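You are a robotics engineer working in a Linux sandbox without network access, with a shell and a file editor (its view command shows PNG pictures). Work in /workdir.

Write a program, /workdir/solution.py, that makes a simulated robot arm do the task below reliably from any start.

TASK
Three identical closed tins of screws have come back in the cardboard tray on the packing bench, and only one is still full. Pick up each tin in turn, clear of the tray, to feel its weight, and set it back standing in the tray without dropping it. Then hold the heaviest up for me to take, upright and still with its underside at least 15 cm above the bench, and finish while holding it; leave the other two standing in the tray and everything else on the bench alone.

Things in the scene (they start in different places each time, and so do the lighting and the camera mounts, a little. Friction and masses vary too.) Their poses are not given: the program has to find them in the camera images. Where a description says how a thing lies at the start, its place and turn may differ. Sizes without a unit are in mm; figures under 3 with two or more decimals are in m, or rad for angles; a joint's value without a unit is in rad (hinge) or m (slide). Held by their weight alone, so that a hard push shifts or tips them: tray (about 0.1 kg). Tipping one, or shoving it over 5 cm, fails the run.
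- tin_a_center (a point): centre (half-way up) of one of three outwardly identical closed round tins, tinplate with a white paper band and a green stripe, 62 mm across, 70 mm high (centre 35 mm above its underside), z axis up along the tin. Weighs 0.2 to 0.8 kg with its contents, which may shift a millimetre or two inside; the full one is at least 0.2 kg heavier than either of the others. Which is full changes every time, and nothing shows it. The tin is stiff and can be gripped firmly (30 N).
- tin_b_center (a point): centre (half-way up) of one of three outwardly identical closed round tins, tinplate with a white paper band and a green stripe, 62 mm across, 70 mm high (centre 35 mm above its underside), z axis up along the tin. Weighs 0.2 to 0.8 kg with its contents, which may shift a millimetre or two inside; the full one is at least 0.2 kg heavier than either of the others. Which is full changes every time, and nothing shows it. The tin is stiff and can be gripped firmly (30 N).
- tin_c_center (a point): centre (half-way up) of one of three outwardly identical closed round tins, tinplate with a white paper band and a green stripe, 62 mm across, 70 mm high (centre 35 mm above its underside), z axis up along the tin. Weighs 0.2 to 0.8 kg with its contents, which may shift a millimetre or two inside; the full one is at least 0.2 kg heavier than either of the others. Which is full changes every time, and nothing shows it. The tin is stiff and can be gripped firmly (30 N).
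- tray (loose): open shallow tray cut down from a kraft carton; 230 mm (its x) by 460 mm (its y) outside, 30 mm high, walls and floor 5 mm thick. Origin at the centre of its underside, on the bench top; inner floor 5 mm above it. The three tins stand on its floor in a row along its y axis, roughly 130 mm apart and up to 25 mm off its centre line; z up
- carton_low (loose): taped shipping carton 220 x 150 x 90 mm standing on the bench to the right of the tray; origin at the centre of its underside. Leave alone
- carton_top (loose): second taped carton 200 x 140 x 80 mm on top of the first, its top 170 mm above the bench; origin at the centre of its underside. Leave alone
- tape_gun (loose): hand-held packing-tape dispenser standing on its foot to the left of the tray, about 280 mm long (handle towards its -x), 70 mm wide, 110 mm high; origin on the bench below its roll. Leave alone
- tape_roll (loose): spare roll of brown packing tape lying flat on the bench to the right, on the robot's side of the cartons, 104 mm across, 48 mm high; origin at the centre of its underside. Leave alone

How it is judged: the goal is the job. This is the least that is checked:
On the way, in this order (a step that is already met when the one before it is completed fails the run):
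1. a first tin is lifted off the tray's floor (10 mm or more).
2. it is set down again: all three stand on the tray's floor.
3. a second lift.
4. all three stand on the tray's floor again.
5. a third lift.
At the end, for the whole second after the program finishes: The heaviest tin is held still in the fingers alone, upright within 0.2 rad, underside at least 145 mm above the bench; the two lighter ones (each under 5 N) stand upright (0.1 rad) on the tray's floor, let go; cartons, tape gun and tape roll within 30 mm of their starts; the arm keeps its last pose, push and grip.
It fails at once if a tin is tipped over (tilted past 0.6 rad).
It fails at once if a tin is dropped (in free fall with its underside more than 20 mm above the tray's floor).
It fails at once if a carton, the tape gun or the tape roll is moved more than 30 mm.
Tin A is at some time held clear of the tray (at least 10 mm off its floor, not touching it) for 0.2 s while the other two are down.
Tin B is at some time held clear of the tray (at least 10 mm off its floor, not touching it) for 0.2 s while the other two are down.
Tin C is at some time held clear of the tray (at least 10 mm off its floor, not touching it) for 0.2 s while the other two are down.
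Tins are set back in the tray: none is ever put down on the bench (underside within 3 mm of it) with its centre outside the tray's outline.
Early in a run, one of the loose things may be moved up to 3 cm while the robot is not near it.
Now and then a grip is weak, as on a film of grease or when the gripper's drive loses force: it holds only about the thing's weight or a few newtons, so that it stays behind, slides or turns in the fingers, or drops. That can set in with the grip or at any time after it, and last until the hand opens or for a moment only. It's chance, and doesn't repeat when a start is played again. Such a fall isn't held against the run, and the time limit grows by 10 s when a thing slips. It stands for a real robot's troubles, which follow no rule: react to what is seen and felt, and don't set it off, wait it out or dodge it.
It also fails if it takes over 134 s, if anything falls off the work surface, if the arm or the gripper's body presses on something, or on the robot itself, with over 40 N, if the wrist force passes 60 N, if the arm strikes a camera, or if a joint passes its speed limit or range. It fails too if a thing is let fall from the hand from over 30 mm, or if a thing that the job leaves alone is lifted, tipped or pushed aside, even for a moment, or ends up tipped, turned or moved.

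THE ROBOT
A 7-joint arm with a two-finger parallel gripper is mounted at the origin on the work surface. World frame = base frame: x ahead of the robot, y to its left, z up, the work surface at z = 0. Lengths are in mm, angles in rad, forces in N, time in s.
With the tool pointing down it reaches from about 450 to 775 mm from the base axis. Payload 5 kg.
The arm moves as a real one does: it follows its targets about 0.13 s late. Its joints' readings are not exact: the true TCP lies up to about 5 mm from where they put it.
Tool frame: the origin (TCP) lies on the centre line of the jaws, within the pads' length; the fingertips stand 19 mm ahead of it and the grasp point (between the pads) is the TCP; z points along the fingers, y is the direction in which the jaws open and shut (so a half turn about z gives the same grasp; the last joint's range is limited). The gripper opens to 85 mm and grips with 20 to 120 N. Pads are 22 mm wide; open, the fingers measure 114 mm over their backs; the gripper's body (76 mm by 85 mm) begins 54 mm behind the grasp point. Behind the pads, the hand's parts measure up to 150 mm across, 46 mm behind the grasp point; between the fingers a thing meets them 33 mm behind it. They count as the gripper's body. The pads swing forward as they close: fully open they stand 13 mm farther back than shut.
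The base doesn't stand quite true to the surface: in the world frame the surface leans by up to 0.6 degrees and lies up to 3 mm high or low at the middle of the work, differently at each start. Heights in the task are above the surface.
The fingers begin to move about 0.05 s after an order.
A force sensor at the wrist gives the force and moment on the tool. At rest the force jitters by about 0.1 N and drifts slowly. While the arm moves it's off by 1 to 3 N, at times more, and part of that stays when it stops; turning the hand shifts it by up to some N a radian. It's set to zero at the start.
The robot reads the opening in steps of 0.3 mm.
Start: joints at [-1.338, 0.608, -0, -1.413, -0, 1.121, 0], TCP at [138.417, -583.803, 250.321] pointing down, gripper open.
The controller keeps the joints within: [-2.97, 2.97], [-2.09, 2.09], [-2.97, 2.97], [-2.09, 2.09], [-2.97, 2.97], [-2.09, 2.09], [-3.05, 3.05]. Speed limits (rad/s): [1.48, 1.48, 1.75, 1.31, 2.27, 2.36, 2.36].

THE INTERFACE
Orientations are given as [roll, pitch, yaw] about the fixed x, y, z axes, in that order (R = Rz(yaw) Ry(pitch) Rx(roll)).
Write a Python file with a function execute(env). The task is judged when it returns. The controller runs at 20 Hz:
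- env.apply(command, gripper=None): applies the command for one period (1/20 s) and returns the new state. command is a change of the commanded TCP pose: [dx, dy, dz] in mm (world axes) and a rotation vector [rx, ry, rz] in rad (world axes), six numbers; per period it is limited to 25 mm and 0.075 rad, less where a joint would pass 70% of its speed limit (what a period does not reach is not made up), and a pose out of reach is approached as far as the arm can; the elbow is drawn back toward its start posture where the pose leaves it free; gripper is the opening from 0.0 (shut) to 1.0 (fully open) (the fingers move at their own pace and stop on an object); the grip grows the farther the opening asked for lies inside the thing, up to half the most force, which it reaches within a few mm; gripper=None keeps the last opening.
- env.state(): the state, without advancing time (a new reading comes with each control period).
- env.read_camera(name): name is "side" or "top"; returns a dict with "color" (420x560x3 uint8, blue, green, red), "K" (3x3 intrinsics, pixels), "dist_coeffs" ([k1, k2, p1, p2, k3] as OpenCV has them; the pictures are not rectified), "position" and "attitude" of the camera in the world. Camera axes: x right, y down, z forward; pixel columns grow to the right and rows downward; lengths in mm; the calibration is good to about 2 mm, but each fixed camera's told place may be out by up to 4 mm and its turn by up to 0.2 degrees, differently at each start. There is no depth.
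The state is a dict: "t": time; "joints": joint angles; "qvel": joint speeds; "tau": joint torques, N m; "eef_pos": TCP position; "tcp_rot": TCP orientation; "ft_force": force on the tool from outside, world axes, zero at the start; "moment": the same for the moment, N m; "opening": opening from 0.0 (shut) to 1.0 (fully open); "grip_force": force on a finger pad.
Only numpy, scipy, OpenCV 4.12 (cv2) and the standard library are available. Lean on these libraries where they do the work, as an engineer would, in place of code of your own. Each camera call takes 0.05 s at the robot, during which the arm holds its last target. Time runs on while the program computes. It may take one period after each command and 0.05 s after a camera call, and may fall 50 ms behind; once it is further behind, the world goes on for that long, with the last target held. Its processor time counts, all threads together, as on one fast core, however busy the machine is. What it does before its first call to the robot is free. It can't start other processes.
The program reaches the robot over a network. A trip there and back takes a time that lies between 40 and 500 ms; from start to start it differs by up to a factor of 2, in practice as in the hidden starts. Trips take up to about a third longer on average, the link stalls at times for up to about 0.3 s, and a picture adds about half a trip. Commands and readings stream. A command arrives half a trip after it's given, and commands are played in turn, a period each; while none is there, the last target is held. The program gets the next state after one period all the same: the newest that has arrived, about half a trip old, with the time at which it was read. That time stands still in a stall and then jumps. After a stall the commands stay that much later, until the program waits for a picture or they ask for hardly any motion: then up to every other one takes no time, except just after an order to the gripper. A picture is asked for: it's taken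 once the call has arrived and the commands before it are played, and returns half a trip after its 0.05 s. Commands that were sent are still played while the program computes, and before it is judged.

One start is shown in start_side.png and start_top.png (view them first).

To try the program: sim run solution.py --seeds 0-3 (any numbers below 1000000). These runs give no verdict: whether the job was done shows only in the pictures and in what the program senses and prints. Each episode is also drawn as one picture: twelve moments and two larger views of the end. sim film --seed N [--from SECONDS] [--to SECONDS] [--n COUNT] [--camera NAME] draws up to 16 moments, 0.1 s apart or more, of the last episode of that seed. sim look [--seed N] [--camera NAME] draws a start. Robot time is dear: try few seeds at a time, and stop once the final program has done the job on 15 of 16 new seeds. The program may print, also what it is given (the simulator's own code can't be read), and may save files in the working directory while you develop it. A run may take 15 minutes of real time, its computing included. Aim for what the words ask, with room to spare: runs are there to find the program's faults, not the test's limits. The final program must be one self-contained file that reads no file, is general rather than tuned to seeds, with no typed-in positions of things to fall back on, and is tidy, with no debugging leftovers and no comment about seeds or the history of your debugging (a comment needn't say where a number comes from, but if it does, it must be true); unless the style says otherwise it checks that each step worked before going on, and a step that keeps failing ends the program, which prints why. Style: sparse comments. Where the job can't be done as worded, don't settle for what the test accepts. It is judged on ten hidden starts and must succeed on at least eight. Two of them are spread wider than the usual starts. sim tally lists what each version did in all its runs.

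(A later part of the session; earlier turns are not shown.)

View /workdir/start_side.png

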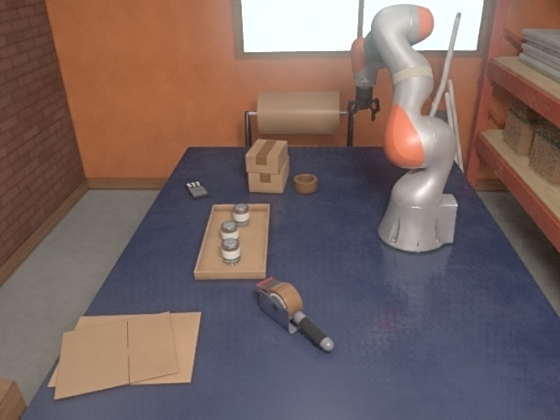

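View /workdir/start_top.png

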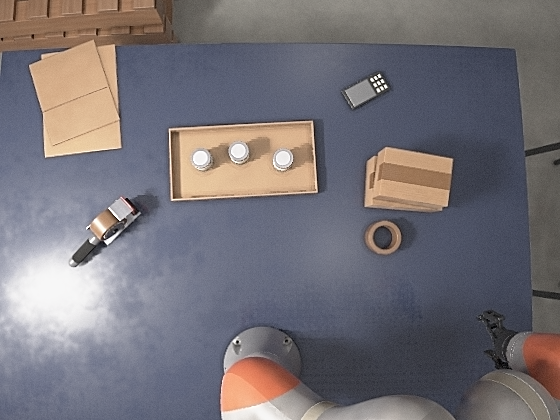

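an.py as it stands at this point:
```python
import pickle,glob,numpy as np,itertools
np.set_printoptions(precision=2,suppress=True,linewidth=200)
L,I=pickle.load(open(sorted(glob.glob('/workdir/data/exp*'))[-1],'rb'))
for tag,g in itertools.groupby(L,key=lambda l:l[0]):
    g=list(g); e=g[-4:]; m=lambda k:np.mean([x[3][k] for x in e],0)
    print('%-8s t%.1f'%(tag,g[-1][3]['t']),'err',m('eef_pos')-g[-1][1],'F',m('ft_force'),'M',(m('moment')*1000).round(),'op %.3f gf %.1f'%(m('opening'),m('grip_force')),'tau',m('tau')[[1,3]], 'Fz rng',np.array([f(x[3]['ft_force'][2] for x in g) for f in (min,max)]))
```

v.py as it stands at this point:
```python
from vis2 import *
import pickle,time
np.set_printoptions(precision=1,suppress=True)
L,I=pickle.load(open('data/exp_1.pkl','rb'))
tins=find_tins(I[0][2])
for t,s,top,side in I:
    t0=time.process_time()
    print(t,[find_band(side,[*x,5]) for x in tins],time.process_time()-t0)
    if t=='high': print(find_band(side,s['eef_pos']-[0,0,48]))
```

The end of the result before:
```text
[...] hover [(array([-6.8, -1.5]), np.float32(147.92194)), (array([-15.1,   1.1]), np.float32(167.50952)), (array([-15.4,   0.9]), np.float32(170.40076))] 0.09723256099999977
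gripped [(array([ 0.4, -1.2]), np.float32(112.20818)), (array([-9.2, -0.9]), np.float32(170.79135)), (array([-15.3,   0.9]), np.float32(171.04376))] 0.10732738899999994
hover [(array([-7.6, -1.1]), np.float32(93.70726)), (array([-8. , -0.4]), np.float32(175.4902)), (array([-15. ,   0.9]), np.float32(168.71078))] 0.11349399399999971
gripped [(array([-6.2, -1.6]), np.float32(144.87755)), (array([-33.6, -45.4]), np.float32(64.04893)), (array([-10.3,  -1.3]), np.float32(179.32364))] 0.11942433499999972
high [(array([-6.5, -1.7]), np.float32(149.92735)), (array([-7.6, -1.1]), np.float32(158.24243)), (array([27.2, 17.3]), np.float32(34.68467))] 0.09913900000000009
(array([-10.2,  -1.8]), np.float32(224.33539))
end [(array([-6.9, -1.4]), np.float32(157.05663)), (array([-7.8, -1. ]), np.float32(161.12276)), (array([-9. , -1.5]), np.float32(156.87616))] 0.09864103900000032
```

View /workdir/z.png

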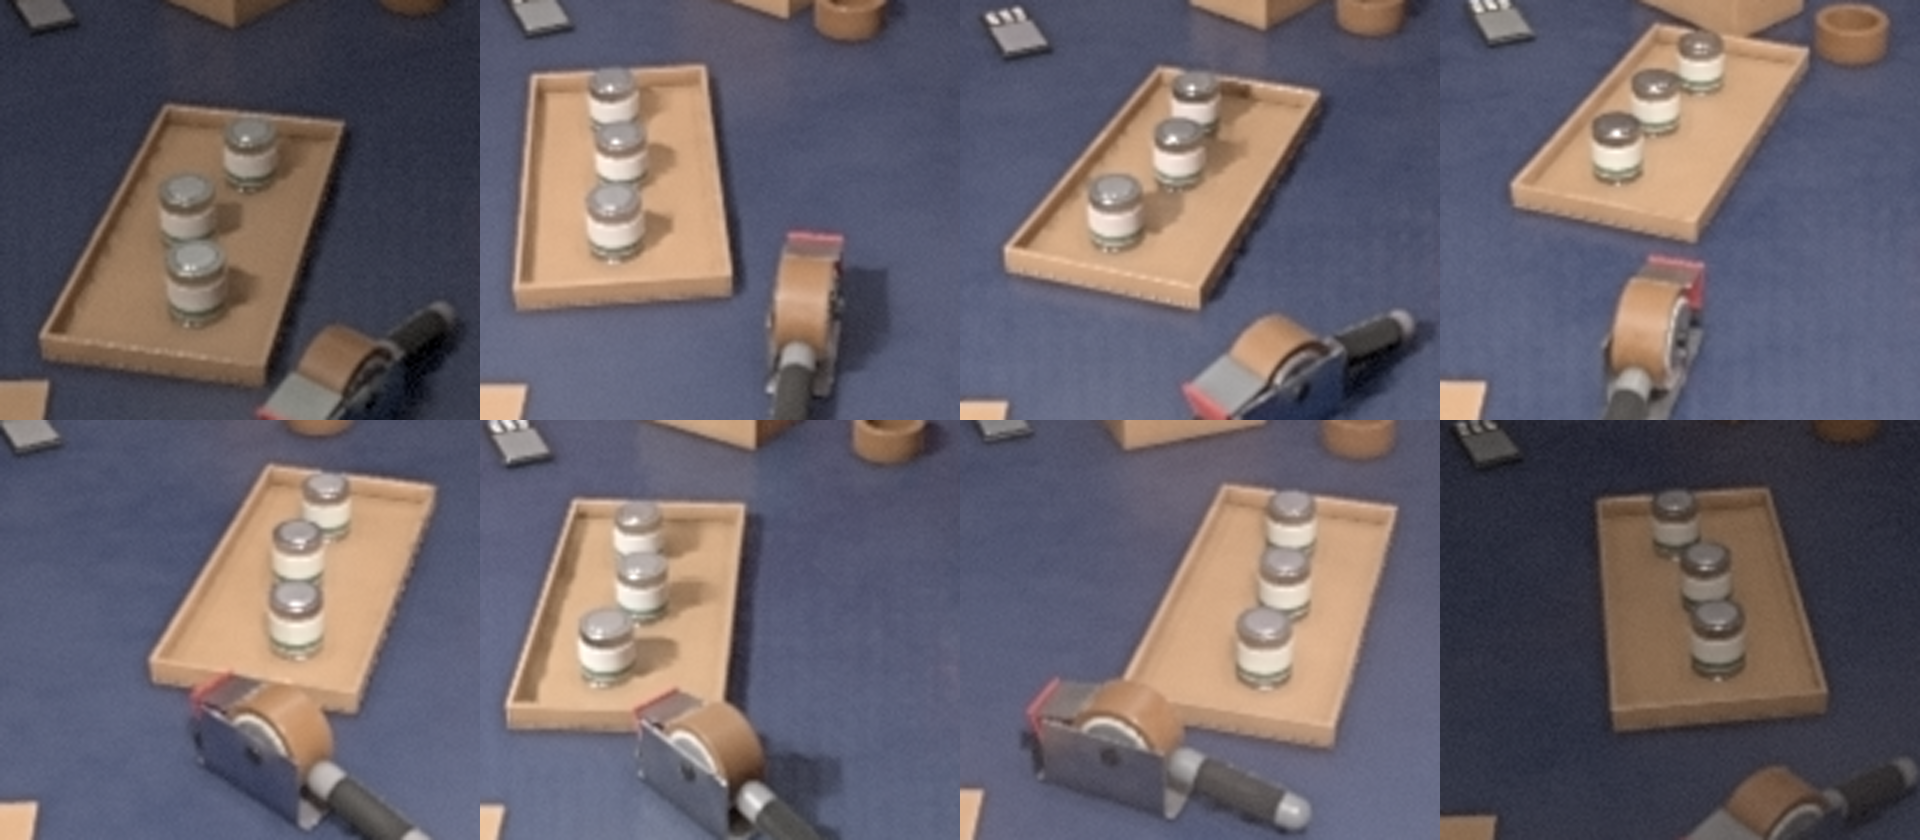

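```bash
cd /workdir; cat > solution.py <<'E'
"""Weigh three tins by lifting each one, then hold the heaviest up. Units: mm, rad, N, s."""
import itertools
from dataclasses import dataclass, field

import cv2
import numpy as np
from scipy import ndimage
from scipy.spatial.transform import Rotation

PERIOD = 0.05
LAG_STEPS = 16  # periods from an order to its reading, on a slow link
UP = np.array([0.0, 0.0, 1.0])

TIN_R = 31.0
LID_Z = 75.0
BAND_Z = 55.0  # top edge of the paper band

GRASP_Z = 53.0
HOVER_Z = 130.0
TRAVEL_Z = 250.0
WEIGH_LIFT = 30.0  # clears the tray's rim
SHOW_LIFT = 170.0

GRIP_FORCE = 28.0
GRIP_OPENING = 0.718
GRIP_STIFFNESS = 2000.0  # N per unit of opening

CLEAR_GAP = 1.2  # N by which the full tin must lead
REWEIGH_UNTIL = 85.0
MAX_TRIES = 4


class Abort(Exception):
    """The job cannot go on."""


class Retry(Exception):
    """This pick failed, and the hand holds nothing."""


def project(cam, points):
    rot = Rotation.from_euler("xyz", cam["attitude"]).as_matrix()
    local = (points - cam["position"]) @ rot
    xy = local[..., :2] / local[..., 2:]
    r2 = (xy ** 2).sum(-1, keepdims=True)
    k1, k2, _, _, k3 = cam["dist_coeffs"]
    xy = xy * (1 + r2 * (k1 + r2 * (k2 + r2 * k3)))
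    return xy * np.diag(cam["K"])[:2] + cam["K"][:2, 2]


def sample(cam, points):
    pixels = project(cam, points).astype(np.float32)
    return cv2.remap(cam["color"], pixels, None, cv2.INTER_CUBIC).astype(np.float32)


def lid_view(cam, xs, ys):
    gx, gy = np.meshgrid(xs, ys, indexing="ij")
    return sample(cam, np.dstack([gx, gy, np.full_like(gx, LID_Z)]))


def warmth(img):
    return (img[..., 2] - img[..., 0]) / (img[..., 2] + img[..., 0] + 20)


def masked_mean(img, mask):
    return cv2.filter2D(img, -1, (mask / mask.sum()).astype(np.float32))


def peak(fit, *coords):
    weights = (fit - fit.max() + 0.1 * abs(fit.max()) + 1e-6).clip(0)
    return np.array([np.average(c, weights=weights) for c in coords])


def lid_candidates(cam):
    """Bright, colourless discs with kraft all around, as (x, y, score)."""
    step = 4.0
    xs, ys = np.arange(250, 900, step), np.arange(-550, 550, step)
    view = lid_view(cam, xs, ys)
    warm, blue = warmth(view), view[..., 0]
    gx, gy = np.mgrid[-14:15, -14:15] * step
    radius, angle = np.hypot(gx, gy), np.arctan2(gy, gx)
    disc, ring = radius < 27, (radius > 38) & (radius < 54)
    sectors = [masked_mean(warm, ring & (np.cos(angle - a) > 0.9)) for a in np.arange(8) * np.pi / 4]
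    around = np.sort(sectors, axis=0)[1]
    score = (around - masked_mean(abs(warm), disc)) / (abs(around) + 0.04)
    score[masked_mean(blue, disc) < 0.8 * masked_mean(blue, ring)] = 0
    found = []
    while score.max() > 0.3 and len(found) < 8:
        i, j = np.unravel_index(score.argmax(), score.shape)
        found.append((xs[i], ys[j], score[i, j]))
        score[max(i - 13, 0):i + 14, max(j - 13, 0):j + 14] = 0
    return found


def refine_lid(cam, xy):
    """Fit the lid's far edge; on the near side the tin's wall shows."""
    span = np.arange(-50.0, 51.0)
    warm = warmth(cv2.GaussianBlur(lid_view(cam, xy[0] + span, xy[1] + span), None, 1.0))
    away = xy - cam["position"][:2]
    angles = np.arctan2(away[1], away[0]) + np.linspace(-1.8, 1.8, 36)
    rays = np.array([np.cos(angles), np.sin(angles)])[:, None]
    shifts = np.mgrid[-14:15, -14:15].reshape(2, -1)
    inner, outer = (ndimage.map_coordinates(warm, 50 + shifts[..., None] + r * rays, order=1)
                    for r in (TIN_R - 3, TIN_R + 3))
    return xy + peak((outer - inner).mean(1), *shifts)


def find_lids(cam):
    """The three lids' centres from right to left, or None."""
    rows = []
    for trio in itertools.combinations(sorted(lid_candidates(cam), key=lambda c: c[1]), 3):
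        trio = np.array(trio)
        gaps = np.linalg.norm(np.diff(trio[:, :2], axis=0), axis=1)
        if gaps.min() > 58 and gaps.max() < 230:
            rows.append(trio)
    if not rows:
        return None
    return [refine_lid(cam, xy) for xy in max(rows, key=lambda row: row[:, 2].sum())[:, :2]]


def view_axes(cam, xy):
    toward = np.append(cam["position"][:2] - xy, 0)
    toward /= np.linalg.norm(toward)
    return toward, np.cross(UP, toward)


def find_band(cam, xy, lift=0.0, below=16):
    """(Sideways, upward) offset of a tin's band from where it should show; NaN if unseen."""
    centre = np.append(xy, BAND_Z + lift)
    toward, sideways = view_axes(cam, xy)
    sight = cam["position"] - centre
    v, u = np.mgrid[-below - 25:42, -72:73]
    view = sample(cam, centre + TIN_R * toward + u[..., None] * sideways + v[..., None] * UP)
    blue, red = view[..., 0], view[..., 2]
    kv, ku = np.mgrid[-24:25, -42:43]
    kv = kv - sight[2] / (sight @ toward) * (TIN_R - np.sqrt((TIN_R ** 2 - ku ** 2).clip(100)))
    face, band = (abs(ku) < 24) & (abs(kv) < 10), (kv < 0) & (kv > -20)
    edge = masked_mean(red, face & (kv < 0)) - masked_mean(red, face & (kv > 0))
    width = masked_mean(blue, band & (abs(ku) < 30)) - masked_mean(blue, band & (abs(ku) > 30))
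    fit = np.where((abs(u) <= 30) & (v >= -below) & (v <= 16), edge + width, 0)
    return peak(fit, u, v) if fit.max() > 0.25 * np.median(red) else np.full(2, np.nan)


def to_polar(p):
    return np.array([np.hypot(p[0], p[1]), np.arctan2(p[1], p[0]), p[2]])


def from_polar(p):
    return np.array([p[0] * np.cos(p[1]), p[0] * np.sin(p[1]), p[2]])


class Arm:
    """Tracks the commanded pose of the downward-pointing tool."""

    def __init__(self, env):
        self.env = env
        self.state = env.state()
        self.pos = np.array(self.state["eef_pos"], float)
        self.yaw = self.state["tcp_rot"][2]

    def step(self, shift=(0, 0, 0), turn=0.0, gripper=None):
        self.state = self.env.apply([*shift, 0, 0, turn], gripper)
        self.pos = self.pos + shift
        self.yaw += turn

    def wait(self, steps, until=None):
        for _ in range(steps):
            self.step()
            if until and until(self.state):
                return True
        return False

    def move(self, target, speed, yaw=None, stop=None):
        """Smooth move along an arc about the base. False if stop(state) cut it short."""
        start, end = to_polar(self.pos), to_polar(target)
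        first_yaw, turn = self.yaw, 0.0 if yaw is None else yaw - self.yaw
        length = np.linalg.norm((end - start) * [1, max(start[0], end[0]), 1])
        swing = max(abs(turn), abs(end[1] - start[1]))
        steps = int(max(length / speed, swing / 0.5, 0.3) / PERIOD)
        for share in (1 - np.cos(np.pi * np.arange(1, steps + 1) / steps)) / 2:
            self.step(from_polar(start + share * (end - start)) - self.pos,
                      first_yaw + share * turn - self.yaw)
            if stop and stop(self.state):
                return False
        return True

    def move_z(self, z, speed, stop=None):
        return self.move(np.append(self.pos[:2], z), speed, stop=stop)

    def creep_down(self, z, stop):
        while self.pos[2] > z + 1e-6 and not stop(self.state):
            self.step(-UP * min(0.08, self.pos[2] - z))

    def arrived(self, state):
        return np.linalg.norm(state["eef_pos"] - self.pos) < 1.0

    def settle(self):
        """Wait for the arm, making up any motion that the controller cut."""
        for _ in range(3):
            if self.wait(2 * LAG_STEPS, self.arrived):
                return
            target, self.pos = self.pos, np.array(self.state["eef_pos"], float)
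            self.move(target, 50)
        if np.linalg.norm(target - self.state["eef_pos"]) > 5:
            raise Abort(f"the arm cannot reach {target.round()}")
        self.wait(LAG_STEPS)
        self.pos = np.array(self.state["eef_pos"], float)

    def feel(self, count=8):
        """Mean force and moment at rest."""
        self.wait(4)
        readings = {}
        while len(readings) < count:
            self.step()
            readings[self.state["t"]] = np.append(self.state["ft_force"], self.state["moment"])
        return np.mean(list(readings.values()), axis=0)

    def open(self):
        for opening in np.linspace(self.state["opening"], 0.78, 5):
            self.step(gripper=opening)
        self.step(gripper=1.0)
        if not self.wait(60, lambda s: s["opening"] > 0.97):
            raise Abort("the gripper does not open")

    def close(self):
        """Close to about GRIP_FORCE. True if the pads press on something as wide as a tin."""
        for opening in np.append(np.linspace(0.96, 0.8, 5), np.linspace(0.79, GRIP_OPENING, 10)):
            self.step(gripper=opening)
        self.wait(40, lambda s: s["opening"] < 0.75)
        self.wait(8)
        for _ in range(2):
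            lack = GRIP_FORCE - self.state["grip_force"]
            if abs(lack) < 7:
                break
            opening -= lack / GRIP_STIFFNESS
            self.step(gripper=opening)
            self.wait(LAG_STEPS)
        return self.state["grip_force"] > GRIP_FORCE / 2 and self.state["opening"] > 0.7


def hand_empty(state):
    return state["grip_force"] < 0.3


@dataclass
class Tin:
    name: str
    xy: np.ndarray = None
    band: np.ndarray = None  # find_band's result when it was last seen standing at xy
    trim: np.ndarray = field(default_factory=lambda: np.zeros(2))  # from xy to its felt centre
    weights: list = field(default_factory=list)

    @property
    def weight(self):
        return np.mean(self.weights)


class Job:
    def __init__(self, env):
        self.env = env
        self.arm = Arm(env)
        self.tins = [Tin("right"), Tin("middle"), Tin("left")]
        self.along = None  # unit vector along the row
        self.unloaded = None  # wrist reading just before the grip
        self.gripped_band = None

    def run(self):
        self.survey()
        for tin in self.tins:
            self.attempt(self.weigh, tin)
        while True:
            _, second, first = sorted(self.tins, key=lambda t: t.weight)
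            if first.weight - second.weight >= CLEAR_GAP or self.arm.state["t"] > REWEIGH_UNTIL:
                break
            self.attempt(self.weigh, min(first, second, key=lambda t: len(t.weights)))
        self.attempt(self.present, first)

    def attempt(self, action, tin):
        for _ in range(MAX_TRIES):
            try:
                return action(tin)
            except Retry as reason:
                print(f"{tin.name} tin: {reason}")
                self.arm.open()
                self.arm.move_z(max(HOVER_Z, self.arm.pos[2]), 100)
                self.arm.settle()
                self.survey()
        raise Abort(f"{MAX_TRIES} tries at the {tin.name} tin failed")

    def survey(self):
        """Locate all tins, with the arm swung out of the top camera's way."""
        arm = self.arm
        for swing in (0.55, 0.8, 1.0):
            if self.along is not None:
                bearing = to_polar([*self.tins[0].xy, 0])[1] - swing
                arm.move_z(TRAVEL_Z, 160)
                arm.move(from_polar([540, bearing, TRAVEL_Z]), 280)
                arm.settle()
            side = self.env.read_camera("side")
            lids = find_lids(self.env.read_camera("top"))
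            if lids is not None:
                break
        else:
            raise Abort("three standing tins are not to be seen in the tray")
        # The side camera errs independently, so part of the disagreement is the top camera's.
        gaps = [gap for gap in (find_band(side, xy)[0] for xy in lids) if np.isfinite(gap)]
        correction = 0.4 * np.median(gaps) * view_axes(side, lids[1])[1][:2] if gaps else 0
        for tin, xy in zip(self.tins, lids):
            tin.xy, tin.trim = xy + correction, np.zeros(2)
            tin.band = find_band(side, tin.xy)
        self.along = (lids[2] - lids[0]) / np.linalg.norm(lids[2] - lids[0])

    def entry_point(self, tin):
        """Beside the tin, where open fingers can come down without landing on a lid."""
        index = self.tins.index(tin)
        gap = max(((other.xy - tin.xy) @ self.along
                   for k, other in enumerate(self.tins) if abs(k - index) == 1), key=abs)
        return tin.xy + self.along * np.sign(gap) * np.clip(abs(gap) - 65, 0, 40)

    def hover(self, tin):
        arm = self.arm
        yaw = np.arctan2(self.along[1], self.along[0]) - np.pi
        for _ in range(3):
            entry = self.entry_point(tin)
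            arm.move(np.append(entry, arm.pos[2]), 280 if arm.pos[2] > 200 else 160, yaw)
            if arm.pos[2] > HOVER_Z + 5:
                arm.move_z(HOVER_Z, 160)
            arm.settle()
            side = self.env.read_camera("side")
            # The hand may hide the tins behind this one.
            shifts = [np.linalg.norm(find_band(side, t.xy) - t.band)
                      for t in self.tins[self.tins.index(tin):] if np.isfinite(t.band[0])]
            if all(shift < 3.5 for shift in shifts):
                return
            print("a tin has moved; looking again")
            self.survey()
        raise Abort("the tins are not where they were just seen")

    def grasp(self, tin):
        arm = self.arm
        self.hover(tin)
        free = arm.state["ft_force"]

        def bumped(state):
            return np.linalg.norm(state["ft_force"] - free) > 12

        tin.xy, tin.trim = tin.xy + tin.trim, np.zeros(2)
        if not (arm.move_z(GRASP_Z, 60, bumped) and arm.move(np.append(tin.xy, GRASP_Z), 45, stop=bumped)
                and not arm.wait(2 * LAG_STEPS, lambda s: bumped(s) or arm.arrived(s)) & bumped(arm.state)):
            arm.move_z(HOVER_Z, 120)
            raise Retry("the fingers met something on the way in")
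        arm.settle()
        self.unloaded = arm.feel()
        if not arm.close():
            raise Retry("no firm grip")
        self.gripped_band = find_band(self.env.read_camera("side"), tin.xy)

    def slip(self, tin):
        """How far the tin has sunk in the fingers; NaN if that cannot be seen."""
        band = find_band(self.env.read_camera("side"), tin.xy, self.arm.pos[2] - GRASP_Z, below=50)
        return self.gripped_band[1] - band[1]

    def lift(self, tin, height, speed):
        """Raise the tin; return its load on the wrist and its slip."""
        arm = self.arm
        arm.move_z(GRASP_Z + height, speed)
        arm.settle()
        load = arm.feel(12) - self.unloaded
        slip = self.slip(tin)
        if hand_empty(arm.state):
            raise Retry("it slipped out of the fingers")
        return load, slip

    def put_down(self, tin, slip):
        """Lower the tin until the tray carries it, and open the hand."""
        arm = self.arm
        if arm.pos[2] > GRASP_Z + 50:
            arm.move_z(GRASP_Z + 45, 130, hand_empty)
            arm.settle()
            slip = self.slip(tin)
        if hand_empty(arm.state):
            raise Retry("it slipped out of the fingers")

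        def landed(state):
            return state["ft_force"][2] - self.unloaded[2] > 4 or hand_empty(state)

        floor = GRASP_Z + (slip if slip > 1 else 0)
        if arm.move_z(min(floor + 2.5, arm.pos[2]), 5 if np.isnan(slip) else 25, landed):
            for depth in (0.5, 2, 6, 40):
                arm.creep_down(max(floor + 0.7 - depth, GRASP_Z + 0.7 - min(depth, 2)), landed)
                if arm.wait(LAG_STEPS, landed) or arm.feel(4)[2] - self.unloaded[2] > -0.8:
                    break
            else:
                raise Abort("the tin finds no floor to stand on")
        arm.open()

    def weigh(self, tin):
        arm = self.arm
        self.grasp(tin)
        load, slip = self.lift(tin, WEIGH_LIFT, 35)
        firm = arm.state["grip_force"] > GRIP_FORCE / 2
        self.put_down(tin, slip)
        if slip > 8 or not firm:
            raise Retry("it slipped while being weighed")
        weight = -load[2] + (arm.feel()[2] - self.unloaded[2]) / 2
        if weight < 1:
            raise Retry("no weight was felt")
        tin.weights.append(weight)
        print(f"{tin.name} tin: {weight:.2f} N")
        lever = 1000 * np.array([load[4], -load[3]]) / weight
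        tin.trim = self.along * np.clip(lever @ self.along, -10, 10)
        arm.move_z(HOVER_Z, 100)
        arm.settle()
        tin.band = find_band(self.env.read_camera("side"), tin.xy)
        if not np.linalg.norm(tin.band - self.gripped_band) < 5:
            self.survey()

    def present(self, tin):
        self.grasp(tin)
        for height, speed in ((WEIGH_LIFT, 35), (SHOW_LIFT, 110)):
            load, slip = self.lift(tin, height, speed)
            firm = self.arm.state["grip_force"] > GRIP_FORCE / 2
            if slip > 3 or not firm or -load[2] < 0.6 * tin.weight:
                self.put_down(tin, slip)
                raise Retry("it is not held securely")
        print(f"holding up the {tin.name} tin: {-load[2]:.2f} N")


def execute(env):
    try:
        Job(env).run()
    except Abort as reason:
        print(f"stopped: {reason}")
E
cat > wrap.py <<'E'

import pickle,time
_L=[];_I=[];_name='/workdir/data/log_%d.pkl'%time.time()
def _save(): pickle.dump((_L,_I),open(_name,'wb'))
class _Env:
    def __init__(s,e): s.e=e
    def state(s): return s.e.state()
    def apply(s,c,g=None):
        st=s.e.apply(c,g); _L.append((np.array(c),g,st))
        if len(_L)%200==0: _save()
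        return st
    def read_camera(s,n):
        c=s.e.read_camera(n); _I.append((n,s.e.state(),c)); return c
_fb=find_band
def find_band(cam,xy,lift=0.,below=16):
    r=_fb(cam,xy,lift,below); print('   band t%.1f'%_I[-1][1]['t'],xy.round(1),round(lift),r.round(1)); return r
_feel=Arm.feel
def _f(s,count=8):
    r=_feel(s,count); print('   feel t%.1f z%.1f'%(s.state['t'],s.pos[2]),r[:3].round(2),(r[3:]*1000).round(),'gf %.1f op %.3f'%(s.state['grip_force'],s.state['opening'])); return r
Arm.feel=_f
_ex=execute
def execute(env):
    print(_name)
    try: _ex(_Env(env)); globals().get('extra',lambda e:0)(_Env(env))
    finally: _save()
E
cat > fric.py <<'E'
def extra(env):
    arm=Arm(env); z=arm.pos[2]
    arm.move_z(GRASP_Z+6,100); arm.settle()
    for g in np.arange(.722,.745,.002):
        arm.step(gripper=g); arm.wait(14); print('g %.3f'%g); r=arm.feel(3)
        if r[2]>-2 : break
    arm.step(gripper=.726); arm.wait(20); arm.feel()
    for k in range(10):
        arm.move_z(arm.pos[2]-.3,5); arm.wait(10)
        if arm.feel(3)[2]>38: break
E
cat solution.py wrap.py fric.py > dev.py; sim run dev.py --seeds 41
```

```text
seed 41: ran (91.32 s, 0.24 s of it while the program computed)
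  peaks (forces smoothed over 0.04 s; joint_speed as a share of its limit): {'wrist_N': 46.68, 'joint_speed': 0.46}
  printed:
    /workdir/data/log_1799217464.pkl
       band t0.7 [563.9 -63.1] 0 [-2.2 14.2]
       band t0.7 [514.7  65.2] 0 [-1.4 12.4]
       band t0.7 [492.2 190.2] 0 [-1.3 12. ]
       band t0.7 [564.4 -63. ] 0 [-1.6 14.2]
       band t0.7 [515.3  65.3] 0 [-0.9 12.4]
       band t0.7 [492.8 190.3] 0 [-0.7 12. ]
       band t5.4 [564.4 -63. ] 0 [-1.2 14.4]
       band t5.4 [515.3  65.3] 0 [-0.9 12.5]
       band t5.4 [492.8 190.3] 0 [-0.9 12.1]
       feel t8.5 z53.0 [-0.03 -0.44 -0.02] [-14.  -1.  -2.] gf 0.0 op 1.002
       band t12.0 [564.4 -63. ] 0 [ 4.  14.4]
       feel t14.0 z83.0 [-0.04 -0.59 -7.07] [-33.  -7.  -1.] gf 19.0 op 0.730
       band t14.4 [564.4 -63. ] 30 [ 4.8 13.9]
       feel t18.7 z53.2 [-0.36 -0.34  0.46] [-5.  6.  0.] gf 0.0 op 1.002
    right tin: 7.29 N
       band t20.3 [564.4 -63. ] 0 [ 4.3 14.6]
       band t21.8 [515.3  65.3] 0 [-1.  12.4]
       band t21.8 [492.8 190.3] 0 [-0.9 12. ]
       feel t24.9 z53.0 [-0.4  -0.23 -0.21] [-5. 11.  5.] gf 0.0 op 1.002
       band t28.3 [515.3  65.3] 0 [ 3.5 13.4]
       feel t30.3 z83.0 [ 0.28 -0.81 -3.85] [-28. -13.  -8.] gf 19.2 op 0.734
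       band t30.8 [515.3  65.3] 30 [ 3.5 12.4]
       feel t34.5 z54.2 [-0.35 -0.79 -3.34] [-26.   1.  -1.] gf 19.2 op 0.734
       feel t36.8 z52.7 [-0.32 -0.87  0.17] [-23.   7.  -6.] gf 0.0 op 1.002
    middle tin: 3.83 N
       band t38.4 [515.3  65.3] 0 [ 2.8 13. ]
       band t39.8 [492.8 190.3] 0 [-0.5 12. ]
       feel t42.9 z53.0 [-0.24 -0.96 -0.22] [-27.   9.  -6.] gf 0.0 op 1.002
       band t46.4 [492.8 190.3] 0 [ 2.6 12.5]
       feel t48.4 z83.0 [ 0.04 -0.65 -4.07] [-27.  -4.  -6.] gf 29.4 op 0.727
       band t48.8 [492.8 190.3] 30 [ 3.2 11.2]
       feel t52.5 z54.5 [-0.39 -0.79 -3.73] [-27.  12.  -1.] gf 29.4 op 0.727
       feel t54.9 z53.0 [-0.52 -0.72 -0.24] [-23.  18.   5.] gf 0.0 op 1.002
    left tin: 3.84 N
       band t56.5 [492.8 190.3] 0 [ 2.9 12.3]
       band t58.8 [564.4 -63. ] 0 [ 4.3 14.7]
       band t58.8 [515.3  65.3] 0 [ 2.8 13.1]
       band t58.8 [492.8 190.3] 0 [ 2.7 12.3]
       feel t61.9 z53.0 [-0.01 -0.91  0.13] [-25.  -3.  -5.] gf 0.0 op 1.002
       band t65.4 [563.7 -60.5] 0 [ 4.1 15.2]
       feel t67.4 z83.0 [ 0.05 -0.92 -7.41] [-29.  -3.  -5.] gf 18.7 op 0.730
       band t67.8 [563.7 -60.5] 30 [ 4.6 14.8]
       feel t70.3 z223.0 [-0.02 -0.86 -7.25] [-28.  -2.  -6.] gf 18.7 op 0.730
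       band t70.7 [563.7 -60.5] 170 [ 3.7 14.1]
    holding up the right tin: 7.38 N
    g 0.722
       feel t73.8 z59.0 [-0.48 -1.02 -7.06] [-27.  10.  -6.] gf 32.7 op 0.727
    g 0.724
       feel t74.9 z59.0 [-0.38 -1.05 -6.98] [-24.  15.   6.] gf 32.7 op 0.727
    g 0.726
       feel t76.0 z59.0 [-0.38 -0.92 -7.02] [-24.  13.  -2.] gf 32.7 op 0.727
    g 0.728
       feel t77.1 z59.0 [-0.41 -0.79 -6.95] [-27.  11.  -7.] gf 28.9 op 0.730
    g 0.730
       feel t78.2 z59.0 [-0.4  -0.93 -6.92] [-25.   8.  -5.] gf 21.9 op 0.730
    g 0.732
       feel t79.3 z59.0 [-0.26 -0.86 -6.95] [-25.   7.  -6.] gf 15.4 op 0.734
    g 0.734
       feel t80.4 z59.0 [-0.29 -0.77 -6.84] [-14.   3.  -6.] gf 9.7 op 0.734
    g 0.736
       feel t81.5 z59.0 [-0.25 -0.86 -6.94] [-26.   7.  -3.] gf 4.8 op 0.737
    g 0.738
       feel t82.6 z59.0 [-1.01 -1.14 -2.25] [-42. 115.  -9.] gf 1.0 op 0.737
    g 0.740
       feel t83.7 z59.0 [-0.81 -1.05 -0.96] [-32. 118. -10.] gf 0.4 op 0.741
       feel t85.3 z59.0 [-2.96 -0.82  6.12] [  9. 484.   6.] gf 20.1 op 0.730
       feel t86.5 z58.7 [-5.41 -0.45 15.36] [ 42. 974.   7.] gf 20.7 op 0.730
       feel t87.5 z58.4 [-8.39 -0.29 24.98] [  78. 1565.   -4.] gf 21.5 op 0.730
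       feel t88.7 z58.1 [-11.17   0.14  34.76] [ 131. 2168.   -8.] gf 22.3 op 0.730
       feel t89.7 z57.8 [-13.87   0.56  44.56] [ 164. 2783.  -24.] gf 23.1 op 0.730
seed 41 drawn, picture: /workdir/pics/film_4_41.png
1 run
```

```bash
cd /workdir; cat > v.py <<'E'
from solution import *
import pickle,glob
np.set_printoptions(precision=2,suppress=True)
L,I=pickle.load(open(sorted(glob.glob('data/log*'))[-1],'rb'))
for c,g,s in L:
    if 8.5<s['t']<14 and (g or round(s['t']*20)%3==0): print('%.2f'%s['t'],g and round(g,4),'%.3f %.1f'%(s['opening'],s['grip_force']),s['ft_force'],s['eef_pos'][2].round(1))
T=[]
def tile(cam,xy,lift):
    c=np.append(xy,BAND_Z+lift); tw,sd=view_axes(cam,xy); v,u=np.mgrid[90:-90:-.5,-70:70:.5]
    im=sample(cam,c+31*tw+u[...,None]*sd+v[...,None]*UP); im=(im*130/np.median(im[...,2])).clip(0,255).astype(np.uint8)
    b=find_band(cam,xy,lift); cv2.drawMarker(im,(int(140+2*b[0]),int(180-2*b[1])),(0,0,255),0,14); return im
S=[i for i in I if i[0]=='side']
T=[tile(S[k][2],np.array([564.4,-63]),l) for k,l in ((0,0),(2,0),(3,30),(-1,170))]
L,I=pickle.load(open('data/exp_1.pkl','rb'))
T+=[tile(I[0][3],x,0) for x in find_lids(I[0][2])[:2]]
cv2.imwrite('z.png',np.hstack(T))
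E
python3 v.py
```

View /workdir/z.png

```text
8.53 0.96 1.002 0.0 [ 0.17 -0.51 -0.13] 53.0
8.58 0.92 1.002 0.0 [ 0.13 -0.28  0.03] 53.0
8.63 0.88 1.002 0.0 [ 0.12 -0.57 -0.13] 53.0
8.68 0.84 1.002 0.0 [ 0.02 -0.55 -0.06] 53.0
8.73 0.8 1.002 0.0 [ 0.06 -0.41 -0.19] 53.0
8.78 0.79 1.002 0.0 [ 0.06 -0.58  0.14] 53.0
8.83 0.782 0.974 0.0 [ 0.03 -0.5  -0.24] 53.0
8.88 0.774 0.932 0.0 [-0.04 -0.49 -0.13] 53.0
8.93 0.766 0.894 0.0 [-0.01 -0.54 -0.34] 53.0
8.97 0.758 0.866 1.7 [6.02 0.62 2.06] 53.0
9.03 0.75 0.814 1.4 [4.62 0.91 3.92] 53.1
9.08 0.742 0.793 0.5 [0.93 0.17 1.97] 53.1
9.13 0.734 0.782 0.5 [0.86 0.04 1.65] 53.1
9.18 0.726 0.776 0.5 [0.85 0.17 1.75] 53.2
9.23 0.718 0.769 0.5 [1.03 0.34 1.66] 53.2
9.28 None 0.762 0.7 [3.03 0.11 2.49] 53.2
9.31 None 0.758 1.1 [2.45 0.25 2.74] 53.1
9.43 None 0.737 4.9 [0.52 0.12 6.3 ] 53.2
9.58 None 0.727 40.7 [-1.46  0.53 14.  ] 53.4
9.73 None 0.727 40.7 [-1.52  0.43 13.7 ] 53.4
9.82 0.7244 0.727 40.7 [-1.48  0.37 13.63] 53.4
10.03 None 0.727 40.7 [-1.43  0.44 13.57] 53.4
10.05 None 0.727 40.7 [-1.54  0.54 13.68] 53.4
10.05 None 0.727 40.7 [-1.54  0.54 13.68] 53.4
10.18 None 0.727 40.7 [-1.43  0.61 13.64] 53.4
10.48 None 0.727 40.7 [-1.44  0.49 13.6 ] 53.4
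10.63 None 0.727 40.7 [-1.46  0.37 13.45] 53.4
10.68 0.7307 0.727 40.7 [-1.47  0.56 13.79] 53.4
10.78 None 0.727 40.7 [-1.41  0.54 13.63] 53.4
10.82 None 0.727 40.7 [-1.45  0.51 13.53] 53.4
10.94 None 0.727 40.7 [-1.38  0.49 13.88] 53.4
11.07 None 0.730 20.1 [0.09 0.5  8.68] 53.3
11.12 None 0.730 20.1 [0.24 0.46 8.8 ] 53.3
11.23 None 0.730 20.1 [0.11 0.36 8.78] 53.3
12.01 None 0.730 20.2 [0.02 0.28 8.76] 53.3
12.16 None 0.730 20.2 [0.01 0.02 8.6 ] 53.3
12.31 None 0.730 19.9 [ 1.14 -0.11  4.52] 53.3
12.45 None 0.730 19.0 [-0.33 -0.59 -7.81] 54.3
12.61 None 0.730 19.0 [-1.06 -0.65 -7.14] 59.3
12.76 None 0.730 19.0 [-0.33 -1.01 -6.77] 66.8
12.92 None 0.730 19.0 [-0.33 -0.95 -6.89] 75.0
13.06 None 0.730 19.0 [-0.34 -0.11 -6.51] 80.3
13.22 None 0.730 19.0 [ 0.1  -0.76 -6.6 ] 82.5
13.36 None 0.730 19.0 [-0.05 -0.84 -6.99] 82.7
13.51 None 0.730 19.0 [-0.02 -0.55 -6.98] 82.8
13.66 None 0.730 19.0 [-0.02 -0.79 -6.98] 82.8
13.81 None 0.730 19.0 [-0.1  -0.59 -7.15] 82.8
13.96 None 0.730 19.0 [-0.04 -0.68 -7.17] 82.8
```

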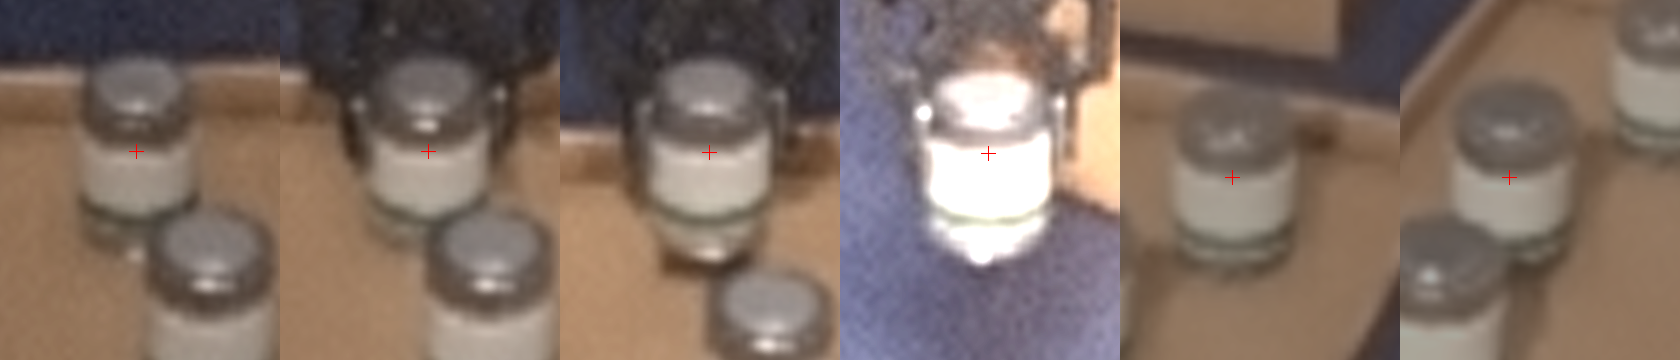

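```bash
cd /workdir; python3 - <<'E'
s=open('solution.py').read()
def rep(a,b):
    global s
    assert s.count(a)==1,a
    s=s.replace(a,b)
def between(a,b,new):
    global s
    i=s.index(a); j=s.index(b,i); s=s[:i]+new+s[j:]
rep("BAND_Z = 55.0","BAND_Z = 60.0")
rep("SHOW_LIFT = 170.0","SHOW_LIFT = 175.0")
between("GRIP_FORCE =","CLEAR_GAP","""FIRM_GRIP = 30.0
LIGHT_GRIP = 12.0
GRIP_OPENING = 0.72
GRIP_STIFFNESS = 3100.0  # N per unit of opening
GRIP_PLAY = 0.003

""")
rep("lift=0.0, below=16","lift=0.0, below=24")
rep("np.mgrid[-below - 25:42, -72:73]","np.mgrid[-below - 25:50, -72:73]")
rep("(v <= 16)","(v <= 24)")
rep("below=50","below=55")
rep("""        self.yaw = self.state["tcp_rot"][2]
""","""        self.yaw = self.state["tcp_rot"][2]
        self.opening = 1.0
""")
rep("""turn=0.0, gripper=None):
        self.state = self.env.apply([*shift, 0, 0, turn], gripper)
""","""turn=0.0, gripper=None):
        self.state = self.env.apply([*shift, 0, 0, turn], gripper)
        if gripper is not None:
            self.opening = gripper
""")
rep("min(0.08, self","min(0.15, self")
between("    def open(self)","def hand_empty",'''    def ramp_fingers(self, opening, steps):
        for value in np.linspace(self.opening, opening, steps + 1)[1:]:
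            self.step(gripper=value)

    def open(self):
        self.ramp_fingers(1.0, 10)
        if not self.wait(60, lambda s: s["opening"] > 0.97):
            raise Abort("the gripper does not open")

    def close(self):
        """True if the pads end up pressing firmly on something as wide as a tin."""
        self.ramp_fingers(GRIP_OPENING, 20)
        self.wait(40, lambda s: s["opening"] < 0.75)
        self.wait(8)
        for _ in range(2):
            lack = FIRM_GRIP - self.state["grip_force"]
            if lack < 7:
                break
            self.step(gripper=self.opening - lack / GRIP_STIFFNESS)
            self.wait(LAG_STEPS)
        return firm(self.state) and self.state["opening"] > 0.7

    def ease(self):
        """Loosen the grip, so that a tin landing early slides instead of loading the stiff arm."""
        for play in (GRIP_PLAY, 0, 0, 0, 0):
            excess = self.state["grip_force"] - LIGHT_GRIP
            if excess < 3:
                return
            self.step(gripper=self.opening + play + excess / GRIP_STIFFNESS)
            self.wait(LAG_STEPS + 4, lambda s: s["grip_force"] < LIGHT_GRIP + 3)


def firm(state):
    return state["grip_force"] > FIRM_GRIP / 2


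''')
between("        if not (arm.move_z(GRASP_Z, 60","        arm.settle()\n        self.unloaded","""        clear = arm.move_z(GRASP_Z, 60, bumped) and arm.move(np.append(tin.xy, GRASP_Z), 45, stop=bumped)
        if not clear or arm.wait(8, bumped):
            arm.move_z(HOVER_Z, 120)
            raise Retry("the fingers met something on the way in")
""")
between("    def lift(self","def execute",'''    def check_held(self):
        if hand_empty(self.arm.state):
            raise Retry("it slipped out of the fingers")

    def lift(self, height, speed):
        """Raise the tin and return its load on the wrist."""
        arm = self.arm
        arm.move_z(GRASP_Z + height, speed)
        arm.settle()
        load = arm.feel(12) - self.unloaded
        self.check_held()
        return load

    def put_down(self, tin):
        """Lower the tin until the tray carries it and let go. Returns how far it had slipped."""
        arm = self.arm
        if arm.pos[2] > GRASP_Z + 50:
            arm.move_z(GRASP_Z + 45, 130, hand_empty)
            arm.settle()
        arm.ease()
        slip = np.nan_to_num(self.slip(tin))
        self.check_held()

        def landed(state):
            return state["ft_force"][2] - self.unloaded[2] > 4 or hand_empty(state)

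        floor = GRASP_Z + max(slip - 2, 0)
        if arm.move_z(min(floor + 3, arm.pos[2]), 25, landed):
            for z in (floor - 0.1, floor - 1.5, GRASP_Z - 3):
                arm.creep_down(z, landed)
                if arm.wait(LAG_STEPS - 4, landed) or arm.feel(4)[2] - self.unloaded[2] > -0.8:
                    break
            else:
                raise Abort("the tin finds no floor to stand on")
        arm.open()
        return slip

    def weigh(self, tin):
        arm = self.arm
        self.grasp(tin)
        load = self.lift(WEIGH_LIFT, 35)
        was_firm = firm(arm.state)
        if self.put_down(tin) > 8 or not was_firm:
            raise Retry("it slipped while being weighed")
        drift = arm.feel()[2] - self.unloaded[2]
        weight = drift / 2 - load[2]
        if weight < 1:
            raise Retry("no weight was felt")
        tin.weights.append(weight)
        print(f"{tin.name} tin: {weight:.2f} N")
        lever = 1000 * np.array([load[4], -load[3]]) / weight
        tin.trim = self.along * np.clip(lever @ self.along, -10, 10)
        arm.move_z(HOVER_Z, 100)
        arm.settle()
        tin.band = find_band(self.env.read_camera("side"), tin.xy)
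        if not np.linalg.norm(tin.band - self.gripped_band) < 5:
            self.survey()

    def present(self, tin):
        self.grasp(tin)
        last_slip = 0.0
        # The second check at full height shows whether the tin is still.
        for height, speed, allowed in ((WEIGH_LIFT, 35, 3.0), (SHOW_LIFT, 110, 3.5), (SHOW_LIFT, 110, 1.2)):
            weight = -self.lift(height, speed)[2]
            slip = self.slip(tin)
            if slip - last_slip > allowed or not firm(self.arm.state) or weight < 0.6 * tin.weight:
                self.put_down(tin)
                raise Retry("it is not held securely")
            last_slip = slip
        print(f"holding up the {tin.name} tin: {weight:.2f} N")


''')
open('solution.py','w').write(s)
w=open('wrap.py').read().replace("below=16","below=24")
w+='''
_ease=Arm.ease
def _e(s):
    t=s.state['t']; _ease(s); print('   ease %.1fs gf %.1f cmd %.4f'%(s.state['t']-t,s.state['grip_force'],s.opening))
Arm.ease=_e
'''
open('wrap.py','w').write(w)
E
cat solution.py wrap.py > dev.py; time sim run dev.py --seeds 13,16,25 || sim run dev.py --seeds 16
```

```text
seed 13: ran (70.68 s, 0.39 s of it while the program computed)
  peaks (forces smoothed over 0.04 s; joint_speed as a share of its limit): {'wrist_N': 9.81, 'joint_speed': 0.48}
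  printed:
    /workdir/data/log_1799217714.pkl
       band t0.9 [531.2  90.3] 0 [4.5 0.1]
       band t0.9 [590.5 214.6] 0 [4.9 0.1]
       band t0.9 [565.7 339.6] 0 [5.2 2.2]
       band t0.9 [529.3  90. ] 0 [ 2.6 -0. ]
       band t0.9 [588.6 214.3] 0 [3.  0.1]
       band t0.9 [563.8 339.3] 0 [3.3 2.2]
       band t6.3 [529.3  90. ] 0 [2.6 0.1]
       band t6.3 [588.6 214.3] 0 [2.4 0. ]
       band t6.3 [563.8 339.3] 0 [2.9 2.1]
       feel t9.6 z53.0 [ 0.68  0.64 -0.1 ] [  7.  -5. -18.] gf 0.0 op 1.002
       band t11.8 [529.3  90. ] 0 [3.1 0.3]
       feel t13.9 z83.0 [ 0.41  0.1  -3.18] [ 24.  -3. -14.] gf 26.3 op 0.723
       ease 0.5s gf 13.9 cmd 0.7276
       band t14.9 [529.3  90. ] 30 [ 3.8 -0.3]
       feel t18.9 z52.9 [0.49 0.74 0.44] [ 19.  -6. -10.] gf 0.0 op 1.002
    right tin: 3.34 N
       band t20.7 [529.3  90. ] 0 [2.6 0.1]
       band t22.4 [588.6 214.3] 0 [2.8 0.1]
       band t22.4 [563.8 339.3] 0 [2.9 2.1]
       feel t25.6 z53.0 [0.58 0.21 0.29] [ 16.  -5. -13.] gf 0.0 op 1.002
       band t28.7 [588.6 214.3] 0 [3.2 0.6]
       feel t30.8 z83.0 [ 0.51  0.3  -3.17] [ 11.  -2. -12.] gf 29.7 op 0.723
       ease 0.4s gf 9.1 cmd 0.7246
       band t31.8 [588.6 214.3] 30 [ 2.5 -0.1]
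       feel t35.8 z52.9 [0.35 0.93 0.1 ] [13. -3. -8.] gf 0.0 op 1.002
    middle tin: 3.36 N
       band t37.6 [588.6 214.3] 0 [1.6 0.1]
       band t39.3 [563.8 339.3] 0 [3.  2.2]
       feel t42.5 z53.0 [0.81 0.97 0.19] [ 16.  -5. -22.] gf 0.0 op 1.002
       band t44.7 [563.8 339.3] 0 [3. 3.]
       feel t46.8 z83.0 [ 0.88  0.46 -6.21] [ 32.  -7. -27.] gf 37.6 op 0.727
       ease 1.5s gf 12.3 cmd 0.7334
       band t48.9 [563.8 339.3] 30 [2.6 1.9]
       feel t52.8 z52.9 [ 0.15  0.55 -0.07] [11. -2. -3.] gf 0.0 op 1.002
    left tin: 6.27 N
       band t54.6 [563.8 339.3] 0 [0.9 2.8]
       band t56.0 [563.8 339.3] 0 [1.  2.8]
       feel t59.2 z53.0 [0.18 0.46 0.07] [17. -2. -5.] gf 0.0 op 1.002
       band t61.5 [563.4 336.8] 0 [1.7 1.1]
       feel t63.6 z83.0 [ 0.48  0.46 -6.18] [ 18.  -1. -14.] gf 37.6 op 0.727
       band t64.1 [563.4 336.8] 30 [ 1.4 -0.3]
       feel t66.9 z228.0 [ 0.6   0.6  -6.52] [  6.  -2. -17.] gf 37.6 op 0.727
       band t67.5 [563.4 336.8] 175 [-0.7 -1.3]
       feel t68.6 z228.0 [ 0.48  0.62 -6.48] [  8.  -3. -12.] gf 37.6 op 0.727
       band t69.1 [563.4 336.8] 175 [-0.8 -1.3]
    holding up the left tin: 6.55 N
seed 16: ran (83.7 s, 0.97 s of it while the program computed)
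  peaks (forces smoothed over 0.04 s; joint_speed as a share of its limit): {'wrist_N': 19.51, 'joint_speed': 0.48}
  printed:
    /workdir/data/log_1799217714.pkl
       band t0.7 [421.1  -7.2] 0 [-8.6  0.4]
       band t0.7 [405.2 137.9] 0 [-9.4 -1. ]
       band t0.7 [422.  264.6] 0 [-8.7 -1.5]
       band t0.7 [424.6  -7.1] 0 [-5.2  0.4]
       band t0.7 [408.7 138. ] 0 [-5.9 -1. ]
       band t0.7 [425.4 264.8] 0 [-5.3 -1.6]
       band t5.7 [424.6  -7.1] 0 [-5.9  0.4]
       band t5.7 [408.7 138. ] 0 [-5.4 -1.1]
       band t5.7 [425.4 264.8] 0 [-5.1 -1.6]
       feel t8.8 z53.0 [-0.51  0.14 -0.16] [ 5. 13.  7.] gf 0.0 op 1.002
       band t10.8 [424.6  -7.1] 0 [-2.2  0.7]
       feel t12.8 z83.0 [-0.71  0.11 -6.85] [-26.  31.   9.] gf 37.2 op 0.727
       ease 1.4s gf 13.9 cmd 0.7331
       band t14.5 [424.6  -7.1] 30 [-1.5 -0.3]
       feel t18.2 z52.9 [-0.5  -0.27  0.41] [ 1. 26. 15.] gf 0.0 op 1.002
    right tin: 6.97 N
       band t19.8 [424.6  -7.1] 0 [-2.8  0.1]
       band t21.2 [408.7 138. ] 0 [-5.4 -1. ]
       band t21.2 [425.4 264.8] 0 [-5.1 -1.6]
       feel t24.4 z53.0 [-0.05 -0.23  0.43] [5. 3. 5.] gf 0.0 op 1.002
       band t27.2 [408.7 138. ] 0 [-2.7 -0.1]
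       feel t29.2 z83.0 [-0.29 -0.19 -3.36] [-17.  11.   9.] gf 29.1 op 0.723
       ease 0.3s gf 13.3 cmd 0.7256
       band t29.9 [408.7 138. ] 30 [-2.5 -0.5]
       feel t33.7 z52.9 [-0.23 -0.41  0.39] [ 0. 15. 17.] gf 0.0 op 1.002
    middle tin: 3.78 N
       band t35.4 [408.7 138. ] 0 [-4.5 -0.9]
       band t36.7 [425.4 264.8] 0 [-5.  -1.6]
       feel t40.1 z53.0 [-0.4  -0.11 -0.06] [ 1. 14. 11.] gf 0.0 op 1.002
    left tin: no firm grip
       band t49.6 [417.7  -7.2] 0 [-9.3  0.1]
       band t49.6 [404.2 137.6] 0 [-9.4 -1.1]
       band t49.6 [422.  264.6] 0 [-8.4 -1.5]
       band t49.6 [421.4  -7. ] 0 [-5.6  0.1]
       band t49.6 [407.9 137.8] 0 [-5.7 -1.1]
       band t49.6 [425.7 264.7] 0 [-4.8 -1.5]
       band t53.6 [425.7 264.7] 0 [-4.7 -1.6]
       feel t56.9 z53.0 [-0.52 -0.06 -0.12] [ 7. 20. 11.] gf 0.0 op 1.002
       band t58.9 [425.7 264.7] 0 [-3.6 -0.9]
       feel t60.9 z83.0 [-0.13 -0.1  -3.53] [-21.  -2.   6.] gf 38.0 op 0.727
       ease 1.4s gf 12.6 cmd 0.7337
       band t62.6 [425.7 264.7] 30 [-3.5 -1. ]
       feel t66.4 z52.9 [-0.51  0.39  0.19] [27. 24.  5.] gf 0.0 op 1.002
    left tin: 3.57 N
       band t68.0 [425.7 264.7] 0 [-5.5 -1.3]
       band t70.2 [421.4  -7. ] 0 [-6.2 -0. ]
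       band t70.2 [407.9 137.8] 0 [-5.6 -1. ]
       band t70.2 [425.7 264.7] 0 [-5.6 -1.4]
       feel t73.4 z53.0 [-0.29  0.05  0.26] [14. 14.  3.] gf 0.0 op 1.002
       band t75.5 [421.4  -7. ] 0 [-1.5  0.5]
       feel t77.4 z83.0 [-0.79 -0.15 -7.33] [-39.  29.  18.] gf 37.7 op 0.727
       band t77.8 [421.4  -7. ] 30 [-1.6 -0.3]
       feel t80.2 z228.0 [-0.39 -0.36 -7.07] [-52.  14.  14.] gf 37.7 op 0.727
       band t80.6 [421.4  -7. ] 175 [-3.5 -0.7]
       feel t81.8 z228.0 [-0.32 -0.32 -7.03] [-53.  14.  11.] gf 37.7 op 0.727
       band t82.2 [421.4  -7. ] 175 [-3.4 -0.7]
    holding up the right tin: 7.30 N
seed 25: ran (75.23 s, 0.38 s of it while the program computed)
  peaks (forces smoothed over 0.04 s; joint_speed as a share of its limit): {'wrist_N': 14.92, 'joint_speed': 0.47}
  printed:
    /workdir/data/log_1799217714.pkl
       band t1.1 [ 484.2 -291.3] 0 [-2.9 -1. ]
       band t1.1 [ 498.9 -161.5] 0 [-4.1 -1.7]
       band t1.1 [519.6 -23.8] 0 [-5.4 -2.5]
       band t1.1 [ 485.9 -291.1] 0 [-1.3 -1. ]
       band t1.1 [ 500.5 -161.3] 0 [-2.5 -1.7]
       band t1.1 [521.2 -23.6] 0 [-3.7 -2.5]
       band t5.3 [ 485.9 -291.1] 0 [-1.7 -1.1]
       band t5.3 [ 500.5 -161.3] 0 [-3.1 -1.6]
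       band t5.3 [521.2 -23.6] 0 [-3.4 -2.6]
       feel t8.6 z53.0 [-0.27  0.49  0.52] [-8. -5. -8.] gf 0.0 op 1.002
       band t11.1 [ 485.9 -291.1] 0 [ 4.3 -1.7]
       feel t13.2 z83.0 [-0.26 -0.06 -6.24] [-4.  3.  1.] gf 34.6 op 0.727
       ease 1.5s gf 13.7 cmd 0.7320
       band t15.4 [ 485.9 -291.1] 30 [ 4.4 -2.3]
       feel t19.5 z52.9 [-0.4   0.01  0.68] [ 2. -5.  2.] gf 0.0 op 1.002
    right tin: 6.84 N
       band t21.5 [ 485.9 -291.1] 0 [ 4.6 -1.9]
       band t23.8 [ 500.5 -161.3] 0 [-3.4 -1.5]
       band t23.8 [521.2 -23.6] 0 [-4.  -2.5]
       feel t27.1 z53.0 [-0.43  0.24  0.34] [ 0. -9. -1.] gf 0.0 op 1.002
       band t29.6 [ 500.5 -161.3] 0 [ 3.4 -2.2]
       feel t31.8 z83.0 [-0.74  0.37 -2.67] [ -5. -11.  -3.] gf 30.7 op 0.727
       ease 1.6s gf 12.1 cmd 0.7304
       band t34.0 [ 500.5 -161.3] 30 [ 3.9 -2.5]
       feel t38.2 z52.9 [-0.25  0.33  0.51] [-0. -5. -3.] gf 0.0 op 1.002
    middle tin: 3.10 N
       band t40.2 [ 500.5 -161.3] 0 [ 2.2 -2.9]
       band t42.0 [521.2 -23.6] 0 [-4.3 -2.5]
       feel t45.2 z53.0 [-0.44  0.11  0.47] [  6. -10.   1.] gf 0.0 op 1.002
       band t47.7 [521.2 -23.6] 0 [ 2.2 -3.1]
       feel t49.9 z83.0 [-0.59  0.13 -3.05] [-5. -9.  0.] gf 25.1 op 0.723
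       ease 0.5s gf 13.2 cmd 0.7272
       band t51.1 [521.2 -23.6] 30 [ 2.5 -3.6]
       feel t55.2 z52.9 [-0.24  0.27  0.48] [ 1. -3. -3.] gf 0.0 op 1.002
    left tin: 3.53 N
       band t57.2 [521.2 -23.6] 0 [ 1.  -3.3]
       band t59.9 [ 485.9 -291.1] 0 [ 4.5 -1.8]
       band t59.9 [ 500.5 -161.3] 0 [ 2.1 -2.9]
       band t59.9 [521.2 -23.6] 0 [ 1.6 -3.3]
       feel t63.1 z53.0 [-0.27  0.44  0.49] [-3. -2. -7.] gf 0.0 op 1.002
       band t65.7 [ 485.8 -291.7] 0 [ 4.1 -1.8]
       feel t67.9 z83.0 [-0.53  0.29 -6.4 ] [-12.  -4.  -4.] gf 34.6 op 0.727
       band t68.6 [ 485.8 -291.7] 30 [ 3.9 -2.5]
       feel t71.2 z228.0 [-0.35  0.44 -6.33] [-20.   3.  -3.] gf 34.6 op 0.727
       band t71.9 [ 485.8 -291.7] 175 [ 3.  -2.7]
       feel t73.0 z228.0 [-0.36  0.49 -6.31] [-17.   4.  -7.] gf 34.6 op 0.727
       band t73.7 [ 485.8 -291.7] 175 [ 2.8 -2.8]
    holding up the right tin: 6.80 N
seed 13 drawn, picture: /workdir/pics/film_7_13.png
seed 16 drawn, picture: /workdir/pics/film_7_16.png
seed 25 drawn, picture: /workdir/pics/film_7_25.png
3 run

real	2m54.892s
user	0m0.062s
sys	0m0.010s
```

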